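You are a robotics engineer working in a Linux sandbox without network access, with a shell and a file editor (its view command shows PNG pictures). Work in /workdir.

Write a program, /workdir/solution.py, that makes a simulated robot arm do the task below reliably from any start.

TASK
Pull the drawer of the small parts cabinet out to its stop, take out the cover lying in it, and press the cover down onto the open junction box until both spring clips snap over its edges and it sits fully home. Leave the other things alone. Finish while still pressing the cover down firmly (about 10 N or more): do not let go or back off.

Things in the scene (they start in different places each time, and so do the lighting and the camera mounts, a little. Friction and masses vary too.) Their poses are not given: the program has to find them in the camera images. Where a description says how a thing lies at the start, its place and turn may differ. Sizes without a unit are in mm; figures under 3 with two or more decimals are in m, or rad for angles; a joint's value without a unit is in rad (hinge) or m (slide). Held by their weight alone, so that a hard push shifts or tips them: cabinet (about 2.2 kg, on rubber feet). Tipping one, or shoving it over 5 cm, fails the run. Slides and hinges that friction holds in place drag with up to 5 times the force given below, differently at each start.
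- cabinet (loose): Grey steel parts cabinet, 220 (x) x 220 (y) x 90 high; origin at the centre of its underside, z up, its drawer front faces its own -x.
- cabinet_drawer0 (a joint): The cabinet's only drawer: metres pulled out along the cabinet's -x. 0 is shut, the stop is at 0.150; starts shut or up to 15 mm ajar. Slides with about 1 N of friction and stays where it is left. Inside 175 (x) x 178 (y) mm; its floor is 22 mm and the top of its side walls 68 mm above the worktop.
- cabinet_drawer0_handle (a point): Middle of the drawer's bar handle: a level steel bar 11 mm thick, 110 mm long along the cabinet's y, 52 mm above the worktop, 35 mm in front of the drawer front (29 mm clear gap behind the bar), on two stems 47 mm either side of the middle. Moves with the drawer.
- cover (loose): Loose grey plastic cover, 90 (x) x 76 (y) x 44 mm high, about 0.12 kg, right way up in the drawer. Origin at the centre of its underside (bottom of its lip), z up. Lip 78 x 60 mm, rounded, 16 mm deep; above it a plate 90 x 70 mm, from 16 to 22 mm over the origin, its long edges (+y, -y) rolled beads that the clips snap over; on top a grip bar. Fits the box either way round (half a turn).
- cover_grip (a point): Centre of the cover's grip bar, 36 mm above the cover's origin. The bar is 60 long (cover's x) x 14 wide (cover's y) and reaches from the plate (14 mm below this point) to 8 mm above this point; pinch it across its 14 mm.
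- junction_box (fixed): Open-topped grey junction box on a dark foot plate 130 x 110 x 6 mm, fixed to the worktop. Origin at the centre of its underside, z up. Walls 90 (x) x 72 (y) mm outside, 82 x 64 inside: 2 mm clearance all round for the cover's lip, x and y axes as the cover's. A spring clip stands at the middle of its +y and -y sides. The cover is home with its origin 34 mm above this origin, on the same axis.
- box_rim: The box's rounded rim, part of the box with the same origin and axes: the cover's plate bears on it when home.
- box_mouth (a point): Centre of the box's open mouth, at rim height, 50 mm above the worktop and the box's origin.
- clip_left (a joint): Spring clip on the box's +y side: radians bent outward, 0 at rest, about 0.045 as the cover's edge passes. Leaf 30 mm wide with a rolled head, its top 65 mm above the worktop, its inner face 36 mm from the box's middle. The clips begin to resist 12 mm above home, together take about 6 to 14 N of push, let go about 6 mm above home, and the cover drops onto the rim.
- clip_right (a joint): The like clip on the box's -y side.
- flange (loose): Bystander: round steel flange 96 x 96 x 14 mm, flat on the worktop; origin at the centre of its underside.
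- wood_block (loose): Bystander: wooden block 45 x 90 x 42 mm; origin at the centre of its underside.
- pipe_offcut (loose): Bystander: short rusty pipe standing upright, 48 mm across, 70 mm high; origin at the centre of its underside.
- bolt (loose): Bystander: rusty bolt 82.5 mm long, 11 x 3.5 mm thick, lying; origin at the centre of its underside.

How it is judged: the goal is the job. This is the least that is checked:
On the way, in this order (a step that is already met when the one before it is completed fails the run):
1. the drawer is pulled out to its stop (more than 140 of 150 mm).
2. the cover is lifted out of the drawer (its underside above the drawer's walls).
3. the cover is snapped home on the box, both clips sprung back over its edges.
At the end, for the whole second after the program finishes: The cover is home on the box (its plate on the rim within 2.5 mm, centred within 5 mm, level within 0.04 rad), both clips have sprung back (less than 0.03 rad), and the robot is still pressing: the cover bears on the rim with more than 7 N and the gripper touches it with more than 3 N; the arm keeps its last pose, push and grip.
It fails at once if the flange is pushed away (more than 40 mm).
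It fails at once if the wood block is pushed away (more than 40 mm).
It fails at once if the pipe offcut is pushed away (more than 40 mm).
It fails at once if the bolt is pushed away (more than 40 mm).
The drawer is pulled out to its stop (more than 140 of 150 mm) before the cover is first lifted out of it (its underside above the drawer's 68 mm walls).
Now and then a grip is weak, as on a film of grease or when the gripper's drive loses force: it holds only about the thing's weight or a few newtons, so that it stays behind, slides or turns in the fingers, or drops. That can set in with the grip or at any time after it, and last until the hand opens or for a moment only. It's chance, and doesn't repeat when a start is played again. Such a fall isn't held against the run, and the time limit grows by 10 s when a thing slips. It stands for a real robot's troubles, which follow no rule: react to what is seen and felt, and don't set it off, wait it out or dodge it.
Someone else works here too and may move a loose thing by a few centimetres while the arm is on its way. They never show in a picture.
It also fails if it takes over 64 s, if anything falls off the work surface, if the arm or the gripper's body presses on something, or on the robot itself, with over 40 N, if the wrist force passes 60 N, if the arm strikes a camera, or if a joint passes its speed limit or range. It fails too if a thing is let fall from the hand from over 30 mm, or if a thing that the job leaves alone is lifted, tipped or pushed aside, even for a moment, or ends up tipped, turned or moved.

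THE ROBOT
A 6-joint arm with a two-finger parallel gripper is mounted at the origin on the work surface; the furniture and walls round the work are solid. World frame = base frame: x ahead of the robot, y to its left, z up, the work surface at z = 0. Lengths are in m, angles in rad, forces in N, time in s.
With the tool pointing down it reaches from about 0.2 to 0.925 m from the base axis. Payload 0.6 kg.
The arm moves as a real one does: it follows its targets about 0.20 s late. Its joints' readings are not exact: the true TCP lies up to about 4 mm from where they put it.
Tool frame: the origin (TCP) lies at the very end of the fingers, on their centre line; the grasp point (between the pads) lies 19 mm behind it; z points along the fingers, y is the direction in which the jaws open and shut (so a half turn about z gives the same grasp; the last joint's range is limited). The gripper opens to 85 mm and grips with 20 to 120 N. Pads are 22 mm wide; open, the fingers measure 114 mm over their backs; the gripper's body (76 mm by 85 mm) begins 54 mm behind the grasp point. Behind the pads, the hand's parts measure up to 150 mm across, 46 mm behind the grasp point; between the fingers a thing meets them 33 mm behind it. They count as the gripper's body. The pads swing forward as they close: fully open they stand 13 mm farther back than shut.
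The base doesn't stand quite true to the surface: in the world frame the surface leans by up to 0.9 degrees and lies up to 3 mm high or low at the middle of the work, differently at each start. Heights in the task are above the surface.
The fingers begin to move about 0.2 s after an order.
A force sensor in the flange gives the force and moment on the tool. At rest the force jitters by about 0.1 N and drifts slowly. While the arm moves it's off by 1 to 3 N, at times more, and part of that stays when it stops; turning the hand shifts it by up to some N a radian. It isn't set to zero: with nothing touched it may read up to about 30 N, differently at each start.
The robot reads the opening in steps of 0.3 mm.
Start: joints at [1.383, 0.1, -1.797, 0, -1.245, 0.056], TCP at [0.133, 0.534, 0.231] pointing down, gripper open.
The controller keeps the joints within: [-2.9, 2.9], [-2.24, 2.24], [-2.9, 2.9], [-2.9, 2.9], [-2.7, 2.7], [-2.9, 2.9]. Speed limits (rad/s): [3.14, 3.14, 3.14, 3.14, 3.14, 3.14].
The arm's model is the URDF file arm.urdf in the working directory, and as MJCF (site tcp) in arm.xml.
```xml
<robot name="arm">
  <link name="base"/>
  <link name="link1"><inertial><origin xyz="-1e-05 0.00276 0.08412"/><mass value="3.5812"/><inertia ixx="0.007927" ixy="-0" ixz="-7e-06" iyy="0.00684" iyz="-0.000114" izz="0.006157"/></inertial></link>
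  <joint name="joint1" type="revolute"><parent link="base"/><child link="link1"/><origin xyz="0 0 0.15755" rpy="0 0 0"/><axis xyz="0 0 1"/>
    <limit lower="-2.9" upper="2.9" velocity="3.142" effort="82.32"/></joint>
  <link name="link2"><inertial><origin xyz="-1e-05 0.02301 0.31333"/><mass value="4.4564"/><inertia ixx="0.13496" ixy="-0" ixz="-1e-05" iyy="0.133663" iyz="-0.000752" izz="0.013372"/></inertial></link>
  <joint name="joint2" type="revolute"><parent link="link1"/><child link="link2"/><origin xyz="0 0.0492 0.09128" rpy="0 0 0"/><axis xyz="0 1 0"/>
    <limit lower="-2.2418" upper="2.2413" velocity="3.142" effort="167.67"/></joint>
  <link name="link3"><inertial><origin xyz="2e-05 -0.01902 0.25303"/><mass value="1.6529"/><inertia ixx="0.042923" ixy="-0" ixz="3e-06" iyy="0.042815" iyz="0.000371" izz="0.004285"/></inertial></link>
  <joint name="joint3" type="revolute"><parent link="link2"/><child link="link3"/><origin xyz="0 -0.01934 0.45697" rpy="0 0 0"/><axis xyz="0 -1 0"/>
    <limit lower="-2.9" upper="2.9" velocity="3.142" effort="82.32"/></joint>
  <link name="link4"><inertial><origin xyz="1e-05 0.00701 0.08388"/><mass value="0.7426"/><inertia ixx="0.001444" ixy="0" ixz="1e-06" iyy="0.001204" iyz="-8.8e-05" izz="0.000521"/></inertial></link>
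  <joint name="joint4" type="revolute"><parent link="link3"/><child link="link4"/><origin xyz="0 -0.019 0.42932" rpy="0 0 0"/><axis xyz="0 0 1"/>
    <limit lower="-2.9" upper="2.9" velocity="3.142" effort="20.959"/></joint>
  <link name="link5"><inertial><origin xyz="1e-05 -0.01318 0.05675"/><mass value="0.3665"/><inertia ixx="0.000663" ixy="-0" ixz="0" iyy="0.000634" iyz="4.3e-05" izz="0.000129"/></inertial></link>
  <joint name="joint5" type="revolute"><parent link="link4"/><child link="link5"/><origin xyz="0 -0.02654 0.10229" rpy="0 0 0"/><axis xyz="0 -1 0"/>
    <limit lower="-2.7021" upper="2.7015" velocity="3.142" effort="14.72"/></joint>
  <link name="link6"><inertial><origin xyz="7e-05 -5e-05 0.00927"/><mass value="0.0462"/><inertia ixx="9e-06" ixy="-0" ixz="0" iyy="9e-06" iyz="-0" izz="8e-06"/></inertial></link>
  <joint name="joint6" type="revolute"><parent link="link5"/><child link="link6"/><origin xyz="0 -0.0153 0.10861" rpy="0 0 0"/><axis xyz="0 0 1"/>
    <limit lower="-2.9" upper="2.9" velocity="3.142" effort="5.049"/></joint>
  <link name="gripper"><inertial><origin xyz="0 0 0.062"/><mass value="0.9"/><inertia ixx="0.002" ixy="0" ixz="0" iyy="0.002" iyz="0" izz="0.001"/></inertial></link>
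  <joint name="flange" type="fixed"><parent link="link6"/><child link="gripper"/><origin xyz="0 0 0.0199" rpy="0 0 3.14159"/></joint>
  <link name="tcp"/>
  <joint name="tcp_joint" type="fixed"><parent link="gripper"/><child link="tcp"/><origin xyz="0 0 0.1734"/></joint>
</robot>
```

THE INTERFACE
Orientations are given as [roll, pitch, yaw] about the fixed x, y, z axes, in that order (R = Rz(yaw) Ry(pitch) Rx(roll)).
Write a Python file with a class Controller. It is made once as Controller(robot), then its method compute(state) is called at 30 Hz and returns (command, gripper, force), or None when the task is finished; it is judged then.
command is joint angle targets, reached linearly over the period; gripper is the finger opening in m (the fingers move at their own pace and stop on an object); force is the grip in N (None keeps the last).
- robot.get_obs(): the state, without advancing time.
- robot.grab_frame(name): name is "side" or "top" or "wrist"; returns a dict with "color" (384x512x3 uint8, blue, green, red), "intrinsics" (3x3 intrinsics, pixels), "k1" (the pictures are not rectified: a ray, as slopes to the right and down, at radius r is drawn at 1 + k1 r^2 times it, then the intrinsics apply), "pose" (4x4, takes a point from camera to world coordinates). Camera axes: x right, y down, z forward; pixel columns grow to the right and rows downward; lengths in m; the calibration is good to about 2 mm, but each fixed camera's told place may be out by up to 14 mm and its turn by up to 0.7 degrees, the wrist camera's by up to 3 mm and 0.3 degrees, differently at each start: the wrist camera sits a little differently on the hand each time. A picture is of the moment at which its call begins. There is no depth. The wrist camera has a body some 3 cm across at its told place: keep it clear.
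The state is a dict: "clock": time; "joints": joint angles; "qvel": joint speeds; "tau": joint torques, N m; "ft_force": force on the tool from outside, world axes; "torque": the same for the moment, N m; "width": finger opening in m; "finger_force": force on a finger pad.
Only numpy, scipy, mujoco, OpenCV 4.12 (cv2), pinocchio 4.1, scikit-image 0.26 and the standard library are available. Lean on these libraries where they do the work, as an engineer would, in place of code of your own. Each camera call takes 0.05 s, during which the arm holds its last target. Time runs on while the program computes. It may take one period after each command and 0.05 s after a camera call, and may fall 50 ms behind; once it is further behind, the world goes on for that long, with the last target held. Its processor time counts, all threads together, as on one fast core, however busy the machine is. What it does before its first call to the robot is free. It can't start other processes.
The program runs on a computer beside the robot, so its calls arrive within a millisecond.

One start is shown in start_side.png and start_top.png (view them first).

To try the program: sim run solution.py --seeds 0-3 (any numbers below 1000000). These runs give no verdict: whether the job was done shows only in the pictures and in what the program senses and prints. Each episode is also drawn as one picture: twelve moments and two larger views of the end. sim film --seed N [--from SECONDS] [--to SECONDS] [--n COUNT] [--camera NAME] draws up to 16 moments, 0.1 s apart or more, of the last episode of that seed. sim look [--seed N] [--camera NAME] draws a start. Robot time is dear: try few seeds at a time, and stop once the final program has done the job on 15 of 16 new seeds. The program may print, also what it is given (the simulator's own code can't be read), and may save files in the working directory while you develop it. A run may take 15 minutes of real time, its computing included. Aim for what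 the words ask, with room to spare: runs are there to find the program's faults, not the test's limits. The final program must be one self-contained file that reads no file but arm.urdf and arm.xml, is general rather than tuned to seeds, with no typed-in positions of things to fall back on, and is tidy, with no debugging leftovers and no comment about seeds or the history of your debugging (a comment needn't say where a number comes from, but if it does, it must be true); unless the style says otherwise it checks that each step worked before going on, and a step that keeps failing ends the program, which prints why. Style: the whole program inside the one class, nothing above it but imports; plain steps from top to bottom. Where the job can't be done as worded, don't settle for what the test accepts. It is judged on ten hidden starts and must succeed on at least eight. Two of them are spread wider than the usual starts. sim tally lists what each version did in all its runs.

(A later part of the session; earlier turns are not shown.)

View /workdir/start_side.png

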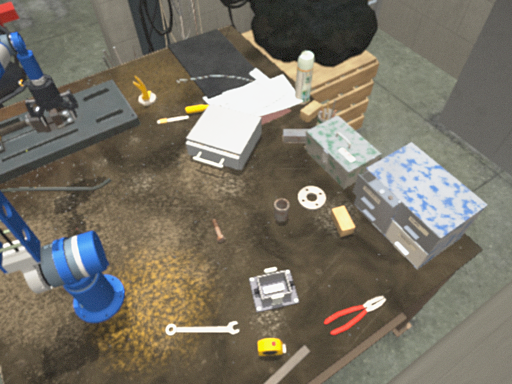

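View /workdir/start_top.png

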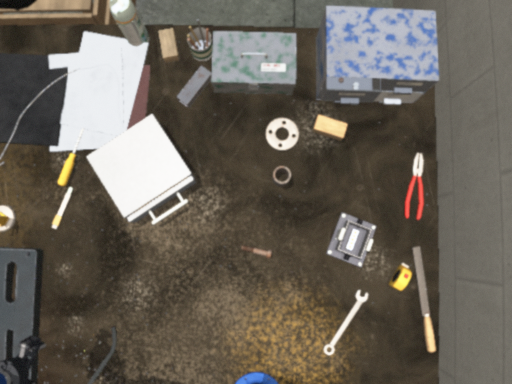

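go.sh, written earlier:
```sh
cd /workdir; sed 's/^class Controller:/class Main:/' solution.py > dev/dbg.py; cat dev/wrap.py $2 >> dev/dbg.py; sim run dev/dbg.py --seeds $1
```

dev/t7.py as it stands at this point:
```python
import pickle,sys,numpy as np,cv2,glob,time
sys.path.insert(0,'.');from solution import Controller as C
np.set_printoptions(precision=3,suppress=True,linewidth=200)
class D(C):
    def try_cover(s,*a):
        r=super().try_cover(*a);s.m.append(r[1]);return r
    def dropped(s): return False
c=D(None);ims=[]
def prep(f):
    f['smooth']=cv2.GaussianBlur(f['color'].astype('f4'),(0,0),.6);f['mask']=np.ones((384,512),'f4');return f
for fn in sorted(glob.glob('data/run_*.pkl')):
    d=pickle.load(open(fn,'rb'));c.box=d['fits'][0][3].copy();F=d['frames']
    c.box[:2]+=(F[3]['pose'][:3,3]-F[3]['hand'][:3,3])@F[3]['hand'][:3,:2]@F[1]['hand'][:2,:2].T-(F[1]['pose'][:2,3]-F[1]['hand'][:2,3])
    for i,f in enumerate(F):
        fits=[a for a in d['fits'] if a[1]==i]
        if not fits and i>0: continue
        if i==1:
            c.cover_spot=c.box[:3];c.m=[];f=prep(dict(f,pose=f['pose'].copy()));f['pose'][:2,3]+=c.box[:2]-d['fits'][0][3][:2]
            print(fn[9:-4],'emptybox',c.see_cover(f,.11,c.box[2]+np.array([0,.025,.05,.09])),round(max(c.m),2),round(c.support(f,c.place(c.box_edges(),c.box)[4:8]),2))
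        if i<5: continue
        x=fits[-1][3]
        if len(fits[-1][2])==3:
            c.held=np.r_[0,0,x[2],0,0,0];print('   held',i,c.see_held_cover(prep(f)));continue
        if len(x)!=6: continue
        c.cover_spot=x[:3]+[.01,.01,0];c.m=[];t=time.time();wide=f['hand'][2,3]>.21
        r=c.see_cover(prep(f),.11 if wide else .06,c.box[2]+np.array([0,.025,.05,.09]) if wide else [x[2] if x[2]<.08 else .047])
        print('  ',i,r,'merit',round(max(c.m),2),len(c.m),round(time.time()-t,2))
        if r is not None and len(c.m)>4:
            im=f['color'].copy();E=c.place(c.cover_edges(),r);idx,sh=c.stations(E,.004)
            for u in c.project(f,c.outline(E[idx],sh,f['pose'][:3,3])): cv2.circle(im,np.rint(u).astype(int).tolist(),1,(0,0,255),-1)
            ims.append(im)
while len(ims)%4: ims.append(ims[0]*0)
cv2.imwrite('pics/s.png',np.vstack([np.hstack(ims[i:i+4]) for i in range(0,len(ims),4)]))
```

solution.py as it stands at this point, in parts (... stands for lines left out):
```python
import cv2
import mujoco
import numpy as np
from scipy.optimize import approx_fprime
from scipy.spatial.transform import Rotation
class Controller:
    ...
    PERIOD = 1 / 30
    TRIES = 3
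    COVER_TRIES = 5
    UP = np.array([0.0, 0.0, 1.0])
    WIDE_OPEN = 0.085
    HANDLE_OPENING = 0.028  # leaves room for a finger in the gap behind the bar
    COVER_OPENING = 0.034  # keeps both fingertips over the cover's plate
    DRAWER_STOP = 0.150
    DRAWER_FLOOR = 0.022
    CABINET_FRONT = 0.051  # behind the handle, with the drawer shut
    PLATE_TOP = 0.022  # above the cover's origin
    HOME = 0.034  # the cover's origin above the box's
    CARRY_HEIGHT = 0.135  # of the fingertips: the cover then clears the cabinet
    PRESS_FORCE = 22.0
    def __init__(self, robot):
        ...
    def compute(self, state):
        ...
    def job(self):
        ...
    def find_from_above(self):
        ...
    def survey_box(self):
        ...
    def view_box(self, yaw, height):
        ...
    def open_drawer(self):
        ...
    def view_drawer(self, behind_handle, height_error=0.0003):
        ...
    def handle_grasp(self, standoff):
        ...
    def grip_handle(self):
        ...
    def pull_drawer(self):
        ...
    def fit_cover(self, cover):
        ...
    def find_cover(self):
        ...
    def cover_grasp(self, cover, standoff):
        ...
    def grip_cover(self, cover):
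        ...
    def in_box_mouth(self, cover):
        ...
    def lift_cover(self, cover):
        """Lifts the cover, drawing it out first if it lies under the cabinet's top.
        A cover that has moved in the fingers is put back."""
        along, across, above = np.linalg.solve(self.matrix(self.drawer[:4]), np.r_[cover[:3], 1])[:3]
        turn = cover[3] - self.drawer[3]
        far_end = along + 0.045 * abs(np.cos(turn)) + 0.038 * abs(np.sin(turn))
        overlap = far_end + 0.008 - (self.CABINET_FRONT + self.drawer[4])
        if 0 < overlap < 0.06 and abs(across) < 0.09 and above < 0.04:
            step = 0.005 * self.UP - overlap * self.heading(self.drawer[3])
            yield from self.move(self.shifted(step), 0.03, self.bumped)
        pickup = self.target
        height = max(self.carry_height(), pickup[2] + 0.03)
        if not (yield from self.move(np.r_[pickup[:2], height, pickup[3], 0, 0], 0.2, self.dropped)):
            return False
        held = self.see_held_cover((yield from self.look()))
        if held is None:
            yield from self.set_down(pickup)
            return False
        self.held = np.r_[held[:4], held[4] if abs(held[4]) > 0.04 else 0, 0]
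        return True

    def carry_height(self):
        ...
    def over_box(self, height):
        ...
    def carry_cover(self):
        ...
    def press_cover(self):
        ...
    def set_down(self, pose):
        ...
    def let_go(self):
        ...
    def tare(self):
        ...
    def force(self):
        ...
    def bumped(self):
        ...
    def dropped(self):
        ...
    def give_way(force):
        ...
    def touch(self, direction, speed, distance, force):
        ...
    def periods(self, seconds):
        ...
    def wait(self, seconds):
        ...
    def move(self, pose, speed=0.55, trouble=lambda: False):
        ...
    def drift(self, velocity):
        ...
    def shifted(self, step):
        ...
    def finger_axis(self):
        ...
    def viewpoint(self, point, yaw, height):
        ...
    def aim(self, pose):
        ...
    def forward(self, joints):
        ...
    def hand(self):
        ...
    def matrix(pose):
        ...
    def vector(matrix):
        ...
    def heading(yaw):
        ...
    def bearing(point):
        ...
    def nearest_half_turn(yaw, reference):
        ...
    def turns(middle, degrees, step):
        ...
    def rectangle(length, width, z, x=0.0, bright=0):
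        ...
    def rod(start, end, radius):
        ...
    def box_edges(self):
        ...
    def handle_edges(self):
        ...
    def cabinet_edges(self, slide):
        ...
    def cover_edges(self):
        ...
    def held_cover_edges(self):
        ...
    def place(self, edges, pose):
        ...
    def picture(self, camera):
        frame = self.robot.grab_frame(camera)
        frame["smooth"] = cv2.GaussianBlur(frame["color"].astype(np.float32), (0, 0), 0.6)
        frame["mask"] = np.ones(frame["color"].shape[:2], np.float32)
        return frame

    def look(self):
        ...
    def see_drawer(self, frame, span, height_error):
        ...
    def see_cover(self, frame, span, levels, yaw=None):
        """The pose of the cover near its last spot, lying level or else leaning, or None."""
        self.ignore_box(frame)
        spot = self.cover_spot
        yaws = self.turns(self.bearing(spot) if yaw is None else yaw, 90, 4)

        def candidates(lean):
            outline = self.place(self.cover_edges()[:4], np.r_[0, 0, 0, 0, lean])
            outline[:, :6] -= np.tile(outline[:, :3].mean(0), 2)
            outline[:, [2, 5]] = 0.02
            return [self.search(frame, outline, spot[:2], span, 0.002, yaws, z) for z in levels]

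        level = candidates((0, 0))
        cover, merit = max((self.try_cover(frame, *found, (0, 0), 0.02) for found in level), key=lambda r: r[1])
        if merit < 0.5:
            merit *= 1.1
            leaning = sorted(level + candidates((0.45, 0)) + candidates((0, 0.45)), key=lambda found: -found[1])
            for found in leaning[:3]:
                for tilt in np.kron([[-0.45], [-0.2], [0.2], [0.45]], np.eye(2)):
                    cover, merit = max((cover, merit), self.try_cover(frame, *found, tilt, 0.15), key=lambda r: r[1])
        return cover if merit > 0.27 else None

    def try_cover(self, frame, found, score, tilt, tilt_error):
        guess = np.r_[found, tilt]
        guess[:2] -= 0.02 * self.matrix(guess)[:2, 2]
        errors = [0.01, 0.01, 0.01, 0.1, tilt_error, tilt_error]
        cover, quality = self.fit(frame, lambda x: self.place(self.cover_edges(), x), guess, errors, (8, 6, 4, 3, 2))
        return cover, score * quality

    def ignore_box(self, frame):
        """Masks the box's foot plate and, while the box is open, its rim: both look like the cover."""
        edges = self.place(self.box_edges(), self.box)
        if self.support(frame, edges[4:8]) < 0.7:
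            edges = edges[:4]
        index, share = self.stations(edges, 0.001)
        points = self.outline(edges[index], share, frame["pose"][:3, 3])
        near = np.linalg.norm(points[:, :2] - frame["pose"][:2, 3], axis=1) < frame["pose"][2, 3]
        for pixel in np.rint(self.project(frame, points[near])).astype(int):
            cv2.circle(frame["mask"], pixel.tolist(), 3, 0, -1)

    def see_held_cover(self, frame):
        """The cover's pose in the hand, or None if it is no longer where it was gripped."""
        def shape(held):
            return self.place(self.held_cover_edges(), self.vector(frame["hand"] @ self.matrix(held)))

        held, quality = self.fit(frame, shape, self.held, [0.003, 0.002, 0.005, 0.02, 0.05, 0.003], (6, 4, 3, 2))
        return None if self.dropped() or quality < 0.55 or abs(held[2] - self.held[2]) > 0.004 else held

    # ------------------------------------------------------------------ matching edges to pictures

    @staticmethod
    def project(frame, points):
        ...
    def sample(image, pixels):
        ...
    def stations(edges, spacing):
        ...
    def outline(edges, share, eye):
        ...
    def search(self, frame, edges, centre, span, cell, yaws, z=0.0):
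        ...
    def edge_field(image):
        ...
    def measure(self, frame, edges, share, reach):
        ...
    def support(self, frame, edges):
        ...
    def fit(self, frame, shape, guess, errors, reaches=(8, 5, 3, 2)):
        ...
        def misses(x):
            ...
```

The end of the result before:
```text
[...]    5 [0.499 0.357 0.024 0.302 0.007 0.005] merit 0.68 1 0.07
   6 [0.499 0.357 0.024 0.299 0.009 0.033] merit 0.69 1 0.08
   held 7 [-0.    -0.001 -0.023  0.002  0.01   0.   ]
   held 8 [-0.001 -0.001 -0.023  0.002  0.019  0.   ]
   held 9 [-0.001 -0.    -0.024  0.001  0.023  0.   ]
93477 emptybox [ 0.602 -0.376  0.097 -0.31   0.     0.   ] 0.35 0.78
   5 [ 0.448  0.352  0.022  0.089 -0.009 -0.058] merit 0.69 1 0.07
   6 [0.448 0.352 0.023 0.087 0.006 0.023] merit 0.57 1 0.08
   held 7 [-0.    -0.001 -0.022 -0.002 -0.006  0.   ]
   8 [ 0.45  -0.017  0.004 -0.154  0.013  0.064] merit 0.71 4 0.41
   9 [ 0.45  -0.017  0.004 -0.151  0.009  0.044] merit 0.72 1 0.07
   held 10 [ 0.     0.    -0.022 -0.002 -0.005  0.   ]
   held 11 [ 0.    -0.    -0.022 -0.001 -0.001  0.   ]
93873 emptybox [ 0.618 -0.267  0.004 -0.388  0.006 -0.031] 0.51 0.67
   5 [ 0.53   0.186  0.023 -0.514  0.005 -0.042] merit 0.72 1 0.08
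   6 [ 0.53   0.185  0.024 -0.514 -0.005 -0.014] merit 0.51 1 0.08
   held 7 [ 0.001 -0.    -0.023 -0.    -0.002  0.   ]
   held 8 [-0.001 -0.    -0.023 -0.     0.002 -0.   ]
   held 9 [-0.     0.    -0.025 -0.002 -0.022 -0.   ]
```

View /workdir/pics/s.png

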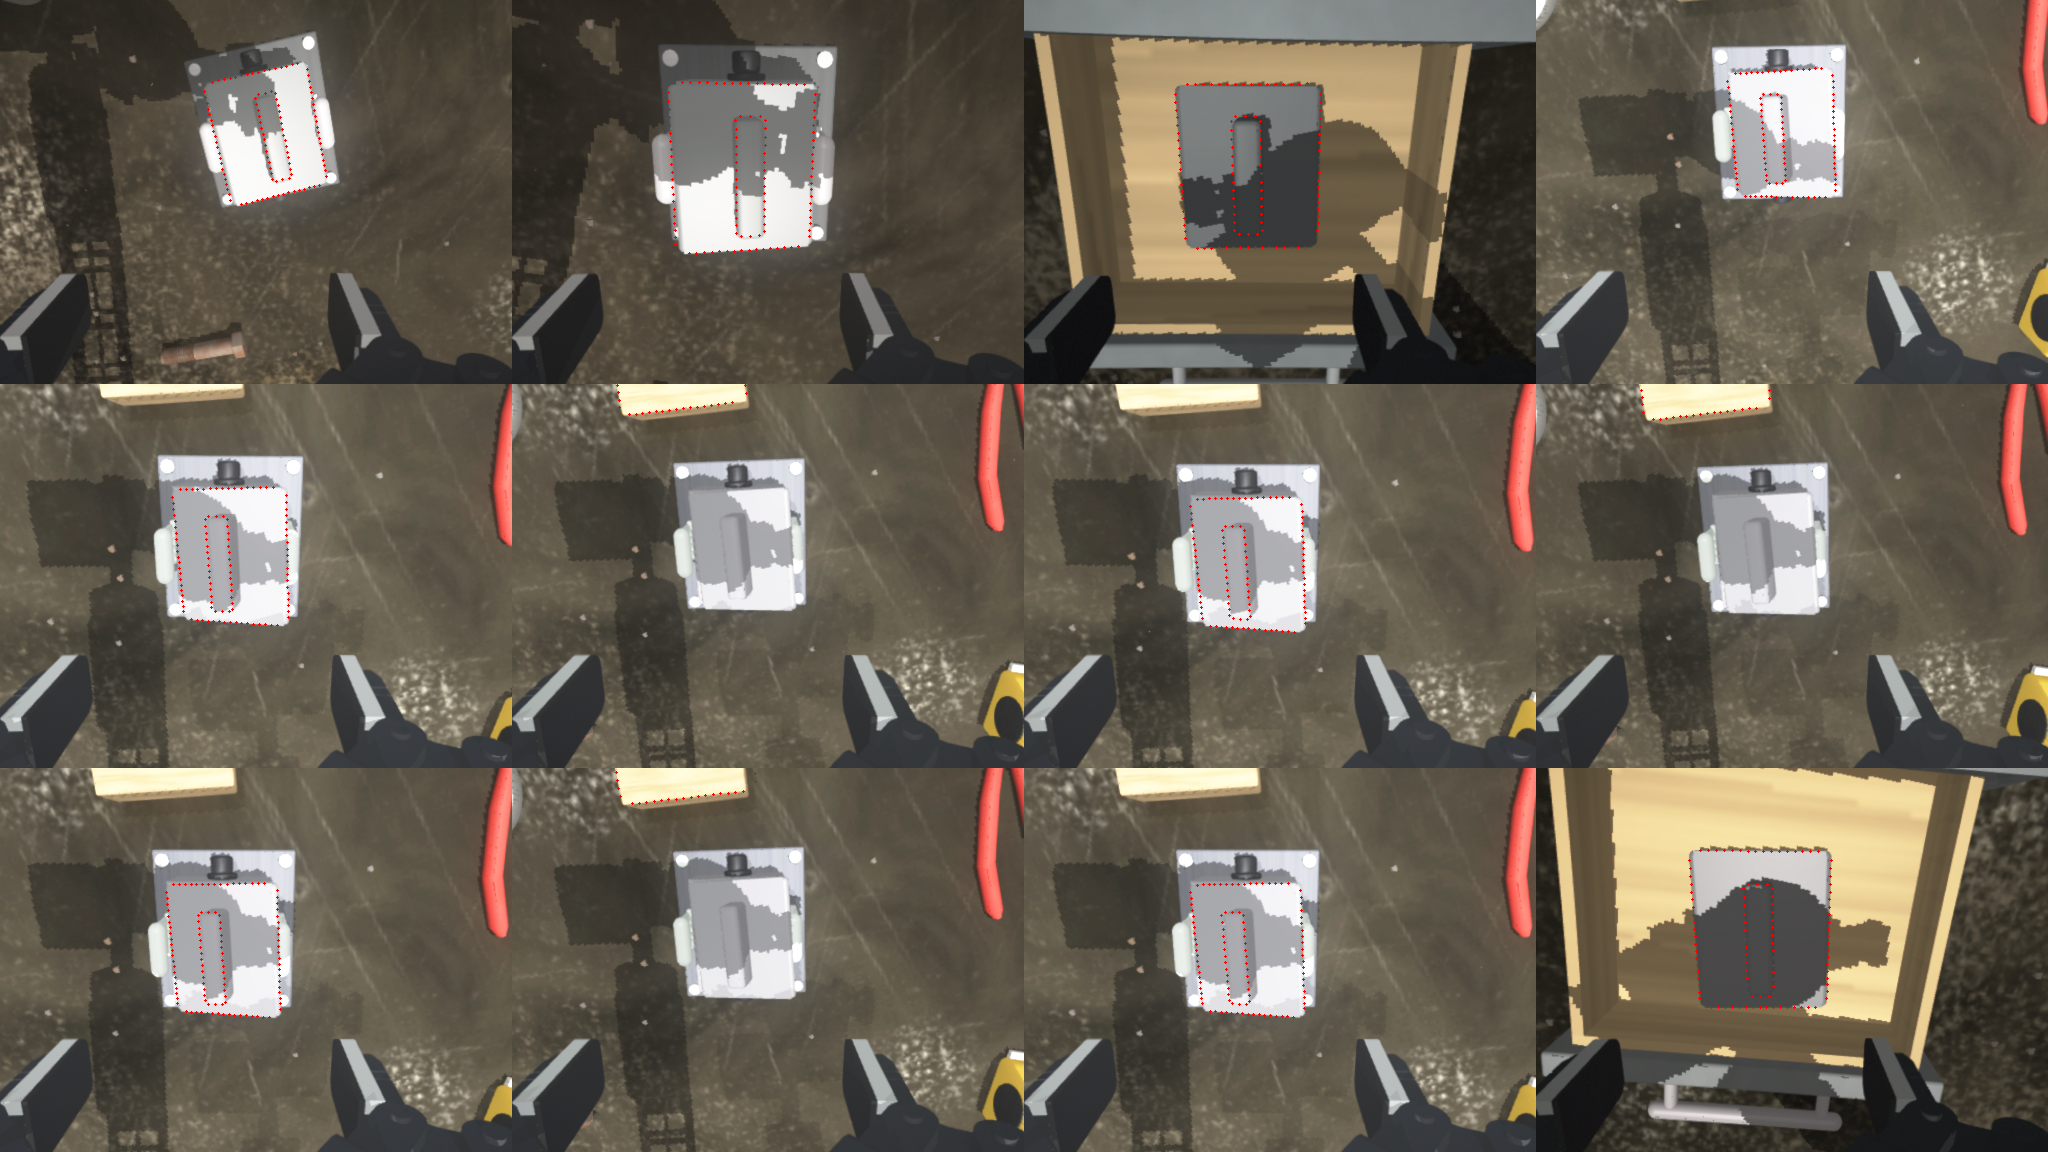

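```bash
cd /workdir; python3 - <<'E'
t=open('solution.py').read()
t=t.replace("""np.ones(frame["color"].shape[:2], np.float32)""","""np.pad(np.ones(np.subtract(frame["color"].shape[:2], 2), np.float32), 1)""")
t=t.replace("""        return cover, score * quality
""","""        plate = self.place(self.rectangle(0.06, 0.045, self.PLATE_TOP), cover)[:, :3]
        colour = self.sample(frame["smooth"], self.project(frame, plate)[None])[0].mean(0)
        grey = np.ptp(colour) < 0.25 * colour.max()
        return cover, score * quality * grey
""")
t=t.replace("""    def try_cover(self, frame, found, score, tilt, tilt_error):
""","""    def try_cover(self, frame, found, score, tilt, tilt_error):
        \"\"\"Fits the cover to one find of the search. Returns its pose and how convincing it is.\"\"\"
""")
t=t.replace("0.02, 0.05, 0.003]","0.02, 0.03, 0.003]").replace("abs(held[4]) > 0.04","abs(held[4]) > 0.05")
t=t.replace("edges[4:8]) < 0.7","edges[4:8]) < 0.55")
open('solution.py','w').write(t)
t=open('dev/t7.py').read()
t=t.replace("np.ones((384,512),'f4')","np.pad(np.ones((382,510),'f4'),1)")
t=t.replace("round(time.time()-t,2))","round(time.time()-t,2),'strip',round(c.support(f,c.place(c.box_edges(),c.box)[4:8]),2), 'sat',None if r is None else (lambda k:round(float(np.ptp(k)/k.max()),2))(c.sample(f['smooth'],c.project(f,c.place(c.rectangle(.06,.045,.022),r)[:,:3])[None])[0].mean(0)))")
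open('dev/t7.py','w').write(t)
E
python3 dev/t7.py | grep -v held
```

```text
13025 emptybox None 0.21 0.87
   5 [0.522 0.176 0.019 0.075 0.001 0.008] merit 0.63 1 0.08 strip 0.0 sat 0.02
   6 [ 0.522  0.175  0.019  0.078 -0.006 -0.023] merit 0.62 1 0.08 strip 0.0 sat 0.02
   8 [ 0.472 -0.005 -0.004  0.348  0.026 -0.019] merit 0.59 4 0.44 strip 0.85 sat 0.02
   9 [ 0.472 -0.005 -0.002  0.354  0.029 -0.011] merit 0.64 1 0.08 strip 0.8 sat 0.02
1506 emptybox None 0.23 0.81
   5 [ 0.51   0.208  0.025 -0.413  0.004  0.006] merit 0.67 1 0.08 strip 0.0 sat 0.08
   6 [ 0.511  0.208  0.026 -0.415  0.019  0.031] merit 0.63 1 0.08 strip 0.0 sat 0.08
   8 [ 0.512  0.206  0.026 -0.406  0.004  0.009] merit 0.65 4 0.46 strip 0.0 sat 0.08
   9 [ 0.512  0.205  0.025 -0.407  0.016  0.033] merit 0.62 1 0.08 strip 0.0 sat 0.08
15246 emptybox None 0.26 0.85
   5 [ 0.571  0.233  0.029 -0.62   0.006  0.004] merit 0.64 1 0.08 strip 0.0 sat 0.04
   6 [ 0.571  0.232  0.024 -0.62   0.     0.014] merit 0.59 1 0.08 strip 0.0 sat 0.04
16698 emptybox None 0.21 0.83
   5 [ 0.506  0.323  0.028 -0.353  0.002  0.012] merit 0.64 1 0.08 strip 0.0 sat 0.03
   6 [ 0.507  0.322  0.029 -0.35   0.015  0.009] merit 0.6 1 0.08 strip 0.0 sat 0.03
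18177 emptybox None 0.19 0.78
   5 [ 0.544  0.323  0.022 -0.073 -0.002  0.004] merit 0.59 1 0.08 strip 0.0 sat 0.05
   6 [ 0.544  0.322  0.022 -0.077 -0.001  0.023] merit 0.57 1 0.08 strip 0.0 sat 0.04
   8 [ 0.599 -0.079  0.042  0.122  0.063  0.181] merit 0.46 28 1.51 strip 0.15 sat 0.01
   9 [ 0.599 -0.079  0.04   0.12   0.045  0.195] merit 0.39 25 0.47 strip 0.1 sat 0.01
18732 emptybox [ 0.611 -0.35   0.028 -0.385 -0.041  0.213] 0.33 0.81
   5 [ 0.506  0.312  0.034  0.112 -0.009  0.026] merit 0.63 1 0.08 strip 0.0 sat 0.05
   6 [0.507 0.31  0.03  0.109 0.005 0.01 ] merit 0.63 1 0.08 strip 0.0 sat 0.05
24086 emptybox None 0.23 0.83
   5 [ 0.59   0.225  0.029 -0.191  0.007  0.024] merit 0.73 1 0.08 strip 0.01 sat 0.04
   6 [ 0.59   0.223  0.029 -0.185  0.036  0.002] merit 0.53 25 0.49 strip 0.0 sat 0.03
30824 emptybox [ 0.523 -0.232 -0.013 -0.048 -0.024  0.558] 0.31 0.8
   5 [ 0.498  0.221  0.023 -0.016  0.002  0.015] merit 0.62 1 0.08 strip 0.0 sat 0.08
   6 [ 0.498  0.221  0.023 -0.016 -0.01   0.018] merit 0.63 1 0.08 strip 0.0 sat 0.08
69238 emptybox None 0.27 0.81
   5 [ 0.502  0.309  0.026 -0.42   0.005  0.01 ] merit 0.6 1 0.08 strip 0.0 sat 0.03
   6 [ 0.502  0.309  0.025 -0.423  0.002  0.042] merit 0.63 1 0.08 strip 0.0 sat 0.03
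   8 [ 0.445  0.039 -0.001 -0.273  0.019  0.04 ] merit 0.72 4 0.45 strip 0.41 sat 0.02
   9 [ 0.445  0.039  0.001 -0.281  0.036  0.028] merit 0.63 1 0.08 strip 0.0 sat 0.01
77216 emptybox None 0.27 0.75
   5 [0.579 0.215 0.024 0.104 0.007 0.011] merit 0.73 1 0.08 strip 0.0 sat 0.01
   6 [ 0.58   0.214  0.024  0.104  0.004 -0.003] merit 0.68 1 0.08 strip 0.0 sat 0.01
83323 emptybox None 0.26 0.66
   5 [0.541 0.173 0.026 0.356 0.004 0.021] merit 0.58 1 0.08 strip 0.0 sat 0.04
   6 [ 0.541  0.173  0.026  0.355 -0.004  0.004] merit 0.54 1 0.07 strip 0.0 sat 0.02
   8 [ 0.598 -0.229  0.046 -0.295  0.033 -0.243] merit 0.32 28 1.44 strip 0.02 sat 0.01
   9 [ 0.597 -0.23   0.045 -0.283  0.023 -0.273] merit 0.44 25 0.43 strip 0.0 sat 0.01
   10 [ 0.598 -0.23   0.046 -0.283  0.005 -0.265] merit 0.4 28 1.44 strip 0.02 sat 0.01
   11 [ 0.598 -0.231  0.045 -0.283  0.011 -0.267] merit 0.4 25 0.44 strip 0.0 sat 0.01
   12 [ 0.598 -0.229  0.044 -0.322  0.046 -0.185] merit 0.4 28 1.45 strip 0.0 sat 0.01
   13 [ 0.597 -0.23   0.044 -0.285  0.017 -0.263] merit 0.43 25 0.43 strip 0.0 sat 0.01
   14 [ 0.599 -0.23   0.047 -0.295 -0.002 -0.238] merit 0.41 28 1.46 strip 0.02 sat 0.01
   15 [ 0.597 -0.23   0.045 -0.28   0.016 -0.274] merit 0.42 25 0.44 strip 0.0 sat 0.01
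86372 emptybox None 0.22 0.84
   5 [ 0.539  0.256  0.024 -0.167  0.006  0.011] merit 0.7 1 0.08 strip 0.0 sat 0.09
   6 [ 0.54   0.256  0.023 -0.168 -0.005  0.027] merit 0.59 1 0.08 strip 0.0 sat 0.09
88215 emptybox None 0.22 0.85
   5 [ 0.43   0.295  0.021  0.206 -0.006  0.009] merit 0.51 1 0.08 strip 0.0 sat 0.01
   6 [ 0.431  0.295  0.021  0.206 -0.018  0.007] merit 0.52 25 0.47 strip 0.0 sat 0.02
88649 emptybox None 0.26 0.68
   5 [0.499 0.357 0.024 0.302 0.007 0.005] merit 0.68 1 0.08 strip 0.0 sat 0.1
   6 [0.499 0.357 0.024 0.299 0.009 0.033] merit 0.69 1 0.08 strip 0.0 sat 0.08
93477 emptybox None 0.24 0.78
   5 [ 0.448  0.352  0.022  0.089 -0.009 -0.058] merit 0.69 1 0.08 strip 0.0 sat 0.05
   6 [0.448 0.352 0.023 0.087 0.006 0.023] merit 0.57 1 0.1 strip 0.0 sat 0.05
   8 [ 0.45  -0.017  0.004 -0.154  0.013  0.064] merit 0.71 4 0.48 strip 0.0 sat 0.01
   9 [ 0.45  -0.017  0.004 -0.151  0.009  0.044] merit 0.72 1 0.08 strip 0.0 sat 0.03
93873 emptybox None 0.27 0.67
   5 [ 0.53   0.186  0.023 -0.514  0.005 -0.042] merit 0.72 1 0.08 strip 0.0 sat 0.06
   6 [ 0.53   0.185  0.024 -0.514 -0.005 -0.014] merit 0.51 1 0.08 strip 0.0 sat 0.06
```

```bash
cd /workdir; sed -i 's/edges\[4:8\]) < 0.55/edges[4:8]) < 0.45/; s/merit > 0.27/merit > 0.3/' solution.py; cat > dev/drop.py <<'E'
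Logged=Controller
class Controller(Logged):
    PLAN={13025:('d',.04),83323:('b',.02),69238:('d',.033)}
    t0=None; p0=None; nheld=0; nview=0; npress=0; npull=0
    def key(s): return int(abs(s.spy.frames[0]['pose'][0,3])*1e7)%100000
    def see_held_cover(s,f):
        r=super().see_held_cover(f); s.nheld+=1
        if s.key()==1506 and s.nheld in(1,3): print('FAKE slide'); return None
        if s.key()==18177 and s.nheld==1: print('FAKE offset'); return r+[.012,0,0,0,0,0]
        if s.key()==18177 and s.nheld==2: return s.held
        return r
    def view_drawer(s,*a,**k):
        f=yield from super().view_drawer(*a,**k); s.nview+=1
        if s.key()==93477 and s.nview==1: s.drawer=s.drawer+[.03,-.025,0,.12,0]
        return f
    def pull_drawer(s):
        s.npull+=1
        if s.key()==93477 and s.npull==1: s.drawer[4]+=.08
        return (yield from super().pull_drawer())
    def lift_cover(s,c):
        if s.key()==69238 and s.t0 is None: c=c+np.r_[.032*s.heading(s.drawer[3]),0,0,0]
        return (yield from super().lift_cover(c))
    def compute(s,st):
        r=super().compute(st)
        if r is None or s.key() not in s.PLAN: return r
        kind,v=s.PLAN[s.key()]; h=s.hand()
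        if s.held is not None and s.t0 is None and h[2]>.12:
            if s.p0 is None: s.p0=h[:2]
            if (kind=='d' and np.linalg.norm(h[:2]-s.p0)>v-.03) or (kind=='b' and np.linalg.norm(h[:2]-s.box[:2])<v+.02): s.t0=st['clock']; print('DROP',s.t0,h)
        if s.t0 is not None and st['clock']<s.t0+.3: return r[0],.022,r[2]
        return r
E
sh dev/go.sh 10-15 dev/drop.py | cut -c1-170
```

```text
seed 10: ran (49.58 s, 4.28 s of it while the program computed)
  peaks (forces smoothed over 0.04 s; joint_speed as a share of its limit): {'wrist_N': 25.28, 'joint_speed': 0.54}
  printed:
      6.8 drawer [ 0.5323  0.1907  0.0002 -0.3869  0.0076] q [0.97, 0.94] s [0.7, 0.8, 0.01, 0.82, 0.03, 0.7, 0.72, 0.72]
      8.1 drawer [ 0.5334  0.1896  0.0002 -0.3889  0.0078] q [0.83, 0.82] s [0.55]
     15.6 drawer [ 0.3984  0.2449  0.0002 -0.3864  0.1514] q [0.9, 0.95] s [0.63]
     15.6 cover [ 0.51    0.2083  0.0251 -0.4119  0.0018  0.0064] q [0.9, 0.95, 0.93] s [0.74]
     17.9 cover [ 0.5103  0.2079  0.0254 -0.4126  0.0209  0.0316] q [0.93] s [0.68]
     22.4 held [-0.0007 -0.0006 -0.0007  0.0014  0.0043  0.0001] q [1.0] s []
    FAKE slide
    The cover has slipped in the fingers.
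     27.4 cover [ 0.5138  0.2154  0.0262 -0.409   0.0055  0.0063] q [0.48, 0.83, 0.61, 0.49] s [0.47, 0.74, 0.53, 0.58]
     29.0 cover [ 0.5138  0.2152  0.0253 -0.4098  0.0201  0.0321] q [0.88] s [0.68]
     33.5 held [-0.0006 -0.0006 -0.0005  0.0005  0.0047  0.0001] q [0.98] s []
     35.6 held [-0.0004  0.0001 -0.0003  0.0047  0.0157  0.0001] q [0.98] s []
    FAKE slide
    The cover has slipped in the fingers.
     40.0 cover [ 0.5286 -0.0897  0.0455  0.0706  0.1124  0.0005] q [0.42, 0.71, 0.44, 0.47, 0.59, 0.37, 0.66, 0.57] s [0.39, 0.49, 0.43, 0.38, 0.4, 0.49, 0.46, 0.47, 0.3
     42.6 cover [ 0.5307 -0.0907  0.0472  0.0633  0.0046  0.0214] q [0.77, 0.44, 0.4, 0.71, 0.76, 0.76, 0.79, 0.58] s [0.51, 0.4, 0.42]
    press [ 0.0018 -0.0007  0.0001] [-5.6437  2.9598 23.2243]
    The cover is home and pressed down with 23 N.
    key 1506
seed 11: ran (34.26 s, 7.17 s of it while the program computed)
  peaks (forces smoothed over 0.04 s; joint_speed as a share of its limit): {'wrist_N': 8.85, 'joint_speed': 0.54}
  printed:
      6.8 drawer [ 0.5452  0.1907 -0.0013 -0.1021  0.0001] q [0.96, 0.9] s [0.66, 0.86, 0.13, 0.5, 0.11, 0.7, 0.71, 0.75]
      8.2 drawer [ 0.545   0.1903 -0.0014 -0.1018  0.0002] q [0.85, 0.83] s [0.6]
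     15.6 drawer [ 0.3994  0.206  -0.0015 -0.1026  0.1462] q [0.84, 0.9] s [0.74]
     15.6 cover [0.5215 0.1759 0.0194 0.0744 0.0006 0.0085] q [0.84, 0.9, 0.9] s [0.7]
     17.7 cover [ 0.5219  0.175   0.019   0.0782 -0.0021 -0.0225] q [0.94] s [0.67]
     22.3 held [ 0.001   0.     -0.0011 -0.0006  0.0005 -0.0002] q [1.0] s []
    DROP 22.675 [ 0.5188  0.1631  0.1337  0.0839 -0.0004  0.0002]
    The cover has slipped in the fingers.
     24.6 cover None q [0.52, 0.5, 0.59, 0.48, 0.58, 0.56, 0.63, 0.54] s [0.59, 0.58, 0.53, 0.54, 0.53, 0.61, 0.5, 0.54, 0.47, 0.57, 0.61, 0.51]
     27.6 cover None q [0.59, 0.54, 0.59, 0.49, 0.67, 0.61, 0.65, 0.62] s [0.66, 0.6, 0.56, 0.52, 0.57, 0.6, 0.54, 0.54, 0.63, 0.64, 0.61, 0.52]
     30.8 cover None q [0.6, 0.54, 0.49, 0.52, 0.57, 0.65, 0.56, 0.66] s [0.61, 0.59, 0.55, 0.51, 0.55, 0.58, 0.56, 0.54, 0.51, 0.58, 0.61, 0.5]
    Giving up: the cover is not to be seen lying right way up
    key 13025
seed 12: ran (41.95 s, 2.65 s of it while the program computed)
  peaks (forces smoothed over 0.04 s; joint_speed as a share of its limit): {'wrist_N': 24.49, 'joint_speed': 0.55}
  printed:
      8.4 drawer [ 0.477   0.3436  0.0021 -0.0725  0.0037] q [0.9, 0.91] s [0.65, 0.72, 0.03, 0.56, 0.04, 0.64, 0.67, 0.71]
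      9.7 drawer [ 0.4771  0.3431  0.0021 -0.0716  0.0038] q [0.78, 0.71] s [0.6]
     10.8 drawer [ 0.4771  0.3434  0.002  -0.0714  0.0036] q [0.84, 0.81] s [0.57]
     18.3 drawer [ 0.4005  0.3491  0.002  -0.0735  0.0805] q [0.86, 0.88] s [0.71]
    The drawer is only 81 mm out.
     19.8 drawer [ 0.4     0.3493  0.0019 -0.0707  0.0802] q [0.84, 0.88] s [0.55]
     26.3 drawer [ 0.3332  0.3542  0.0018 -0.0721  0.1472] q [0.88, 0.95] s [0.69]
     26.3 cover [ 0.4477  0.353   0.0226  0.0854 -0.0037  0.0104] q [0.88, 0.95, 0.93] s [0.75]
     28.4 cover [0.4483 0.3522 0.0231 0.0875 0.0027 0.005 ] q [0.77] s [0.68]
     33.4 held [-0.0004 -0.0007 -0.0007 -0.0009 -0.0027  0.0001] q [1.0] s []
     37.3 held [ 0.0002 -0.     -0.      0.0007 -0.0064  0.    ] q [0.93] s []
    press [ 0.0002 -0.0006  0.0028] [-5.5655  3.15   23.552 ]
    The cover is home and pressed down with 24 N.
    key 93477
seed 13: ran (40.93 s, 4.37 s of it while the program computed)
  peaks (forces smoothed over 0.04 s; joint_speed as a share of its limit): {'wrist_N': 23.68, 'joint_speed': 0.55}
  printed:
      7.5 drawer [0.5654 0.1726 0.0022 0.191  0.0006] q [0.97, 0.92] s [0.7, 0.81, 0.04, 0.59, 0.08, 0.7, 0.66, 0.67]
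      8.8 drawer [0.5658 0.1718 0.0021 0.1882 0.0006] q [0.89, 0.86] s [0.57]
     16.3 drawer [0.4186 0.1445 0.002  0.1893 0.15  ] q [0.97, 0.98] s [0.67]
     16.3 cover [0.541  0.1735 0.0259 0.3554 0.0053 0.0212] q [0.97, 0.98, 0.83] s [0.65]
     18.4 cover [ 0.5414  0.173   0.0256  0.3537 -0.0038  0.0218] q [0.84, 0.48, 0.44, 0.85, 0.85, 0.85, 0.85, 0.73] s [0.59, 0.54, 0.47]
     23.6 held [ 0.0009  0.0001 -0.0004  0.0001  0.0014  0.0001] q [1.0] s []
    DROP 25.3 [ 0.5927 -0.1842  0.1376 -0.2614 -0.001   0.0001]
    The cover has slipped in the fingers.
     27.1 cover [ 0.5977 -0.2293  0.0467 -0.2997  0.0449 -0.2403] q [0.52, 0.64, 0.49, 0.66, 0.5, 0.75, 0.59, 0.54] s [0.37, 0.39, 0.41, 0.39, 0.32, 0.42, 0.42, 0.38, 0.3
     29.8 cover [ 0.5979 -0.2306  0.0454 -0.2893  0.0063 -0.2638] q [0.45, 0.37, 0.8, 0.5, 0.59, 0.59, 0.52, 0.47] s [0.56, 0.45, 0.46]
     34.9 held [-0.001   0.0001 -0.0012 -0.0022  0.006   0.0001] q [1.0] s []
     36.0 held [-0.0001  0.0001 -0.0002  0.0006  0.0077  0.0001] q [0.93] s []
    press [ 0.0015 -0.0006 -0.0003] [-5.7213  1.4695 24.0309]
    The cover is home and pressed down with 24 N.
    key 83323
seed 14: ran (43.58 s, 3.77 s of it while the program computed)
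  peaks (forces smoothed over 0.04 s; joint_speed as a share of its limit): {'wrist_N': 21.92, 'joint_speed': 0.55}
  printed:
      7.2 drawer [ 0.5573  0.3109  0.0005 -0.0612  0.0083] q [0.79, 0.87] s [0.63, 0.68, -0.05, 0.85, 0.09, 0.66, 0.69, 0.68]
      8.6 drawer [ 0.5578  0.3105  0.0005 -0.0608  0.0083] q [0.8, 0.8] s [0.5]
     16.0 drawer [ 0.4179  0.3198  0.0004 -0.0617  0.1479] q [0.74, 0.87] s [0.67]
     16.0 cover [ 0.5436  0.3227  0.0223 -0.0734 -0.0014  0.0035] q [0.74, 0.87, 0.91] s [0.64]
     18.2 cover [ 0.5441  0.3221  0.0218 -0.0769 -0.0094  0.0227] q [0.89] s [0.62]
     23.0 held [ 0.0007 -0.0006 -0.0002 -0.0005 -0.0054  0.0001] q [1.0] s []
    FAKE offset
     25.6 held [-0.0013  0.0001 -0.0002  0.0037 -0.0011 -0.    ] q [0.57] s []
    The cover is not home: the hand is 14 mm above its place.
    press [ 0.0012 -0.0002  0.0145] [-4.5254  2.5385 22.4147]
     29.7 cover [ 0.5896 -0.0834  0.0506  0.1239  0.066  -0.0232] q [0.49, 0.78, 0.78, 0.46, 0.6, 0.87, 0.79, 0.84] s [0.41, 0.42, 0.47, 0.38, 0.44, 0.44, 0.42, 0.47, 0.4
     32.0 cover [ 0.5901 -0.0836  0.051   0.1231  0.037  -0.0011] q [0.79, 0.41, 0.31, 0.82, 0.82, 0.87, 0.87, 0.86] s [0.5, 0.43, 0.47]
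     37.0 held [-0.0014 -0.0006 -0.0022 -0.0002  0.035   0.0001] q [0.98] s []
     38.0 held [ 0.      0.0001 -0.0003  0.0007  0.0312  0.0001] q [0.91] s []
    press [-0.0003 -0.0004 -0.0007] [-3.8495 -1.2008 20.743 ]
    The cover is home and pressed down with 21 N.
    key 18177
seed 15: ran (39.93 s, 2.29 s of it while the program computed)
  peaks (forces smoothed over 0.04 s; joint_speed as a share of its limit): {'wrist_N': 22.97, 'joint_speed': 0.55}
  printed:
      7.4 drawer [ 0.5209  0.29    0.001  -0.4058  0.0083] q [0.85, 0.88] s [0.68, 0.78, 0.19, 0.83, 0.02, 0.69, 0.67, 0.69]
      8.7 drawer [ 0.5215  0.2894  0.0009 -0.4104  0.0084] q [0.79, 0.75] s [0.57]
     16.2 drawer [ 0.3899  0.3467  0.0008 -0.4076  0.1508] q [0.71, 0.93] s [0.67]
     16.2 cover [ 0.5019  0.3087  0.0259 -0.42    0.0045  0.0099] q [0.71, 0.93, 0.86] s [0.72]
     18.4 cover [ 0.5025  0.3085  0.0255 -0.4232  0.0042  0.0414] q [0.94] s [0.67]
     23.5 held [ 0.0012 -0.0003  0.0003  0.0028 -0.0202 -0.    ] q [1.0] s []
    DROP 23.8333 [ 0.4998  0.3056  0.1363 -0.4177 -0.0002  0.0005]
    The cover has slipped in the fingers.
     25.9 cover [ 0.4834  0.266   0.0226 -0.391   0.0172  0.0571] q [0.61, 0.96, 0.64, 0.64] s [0.49, 0.71, 0.67, 0.56]
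     27.6 cover [ 0.4838  0.2648  0.0246 -0.3944  0.0081  0.0405] q [0.94] s [0.61]
     32.4 held [ 0.0005 -0.0002 -0.0001 -0.0008 -0.0003  0.0001] q [0.98] s []
     35.2 held [-0.0001 -0.     -0.0001  0.0017  0.0052  0.0001] q [0.96] s []
    press [ 0.0017 -0.001  -0.0004] [-4.6514  0.9319 22.8478]
    The cover is home and pressed down with 23 N.
    key 69238
seed 10 drawn, picture: /workdir/pics/film_42_10.png
seed 11 drawn, picture: /workdir/pics/film_42_11.png
seed 12 drawn, picture: /workdir/pics/film_42_12.png
seed 13 drawn, picture: /workdir/pics/film_42_13.png
seed 14 drawn, picture: /workdir/pics/film_42_14.png
seed 15 drawn, picture: /workdir/pics/film_42_15.png
6 run
```

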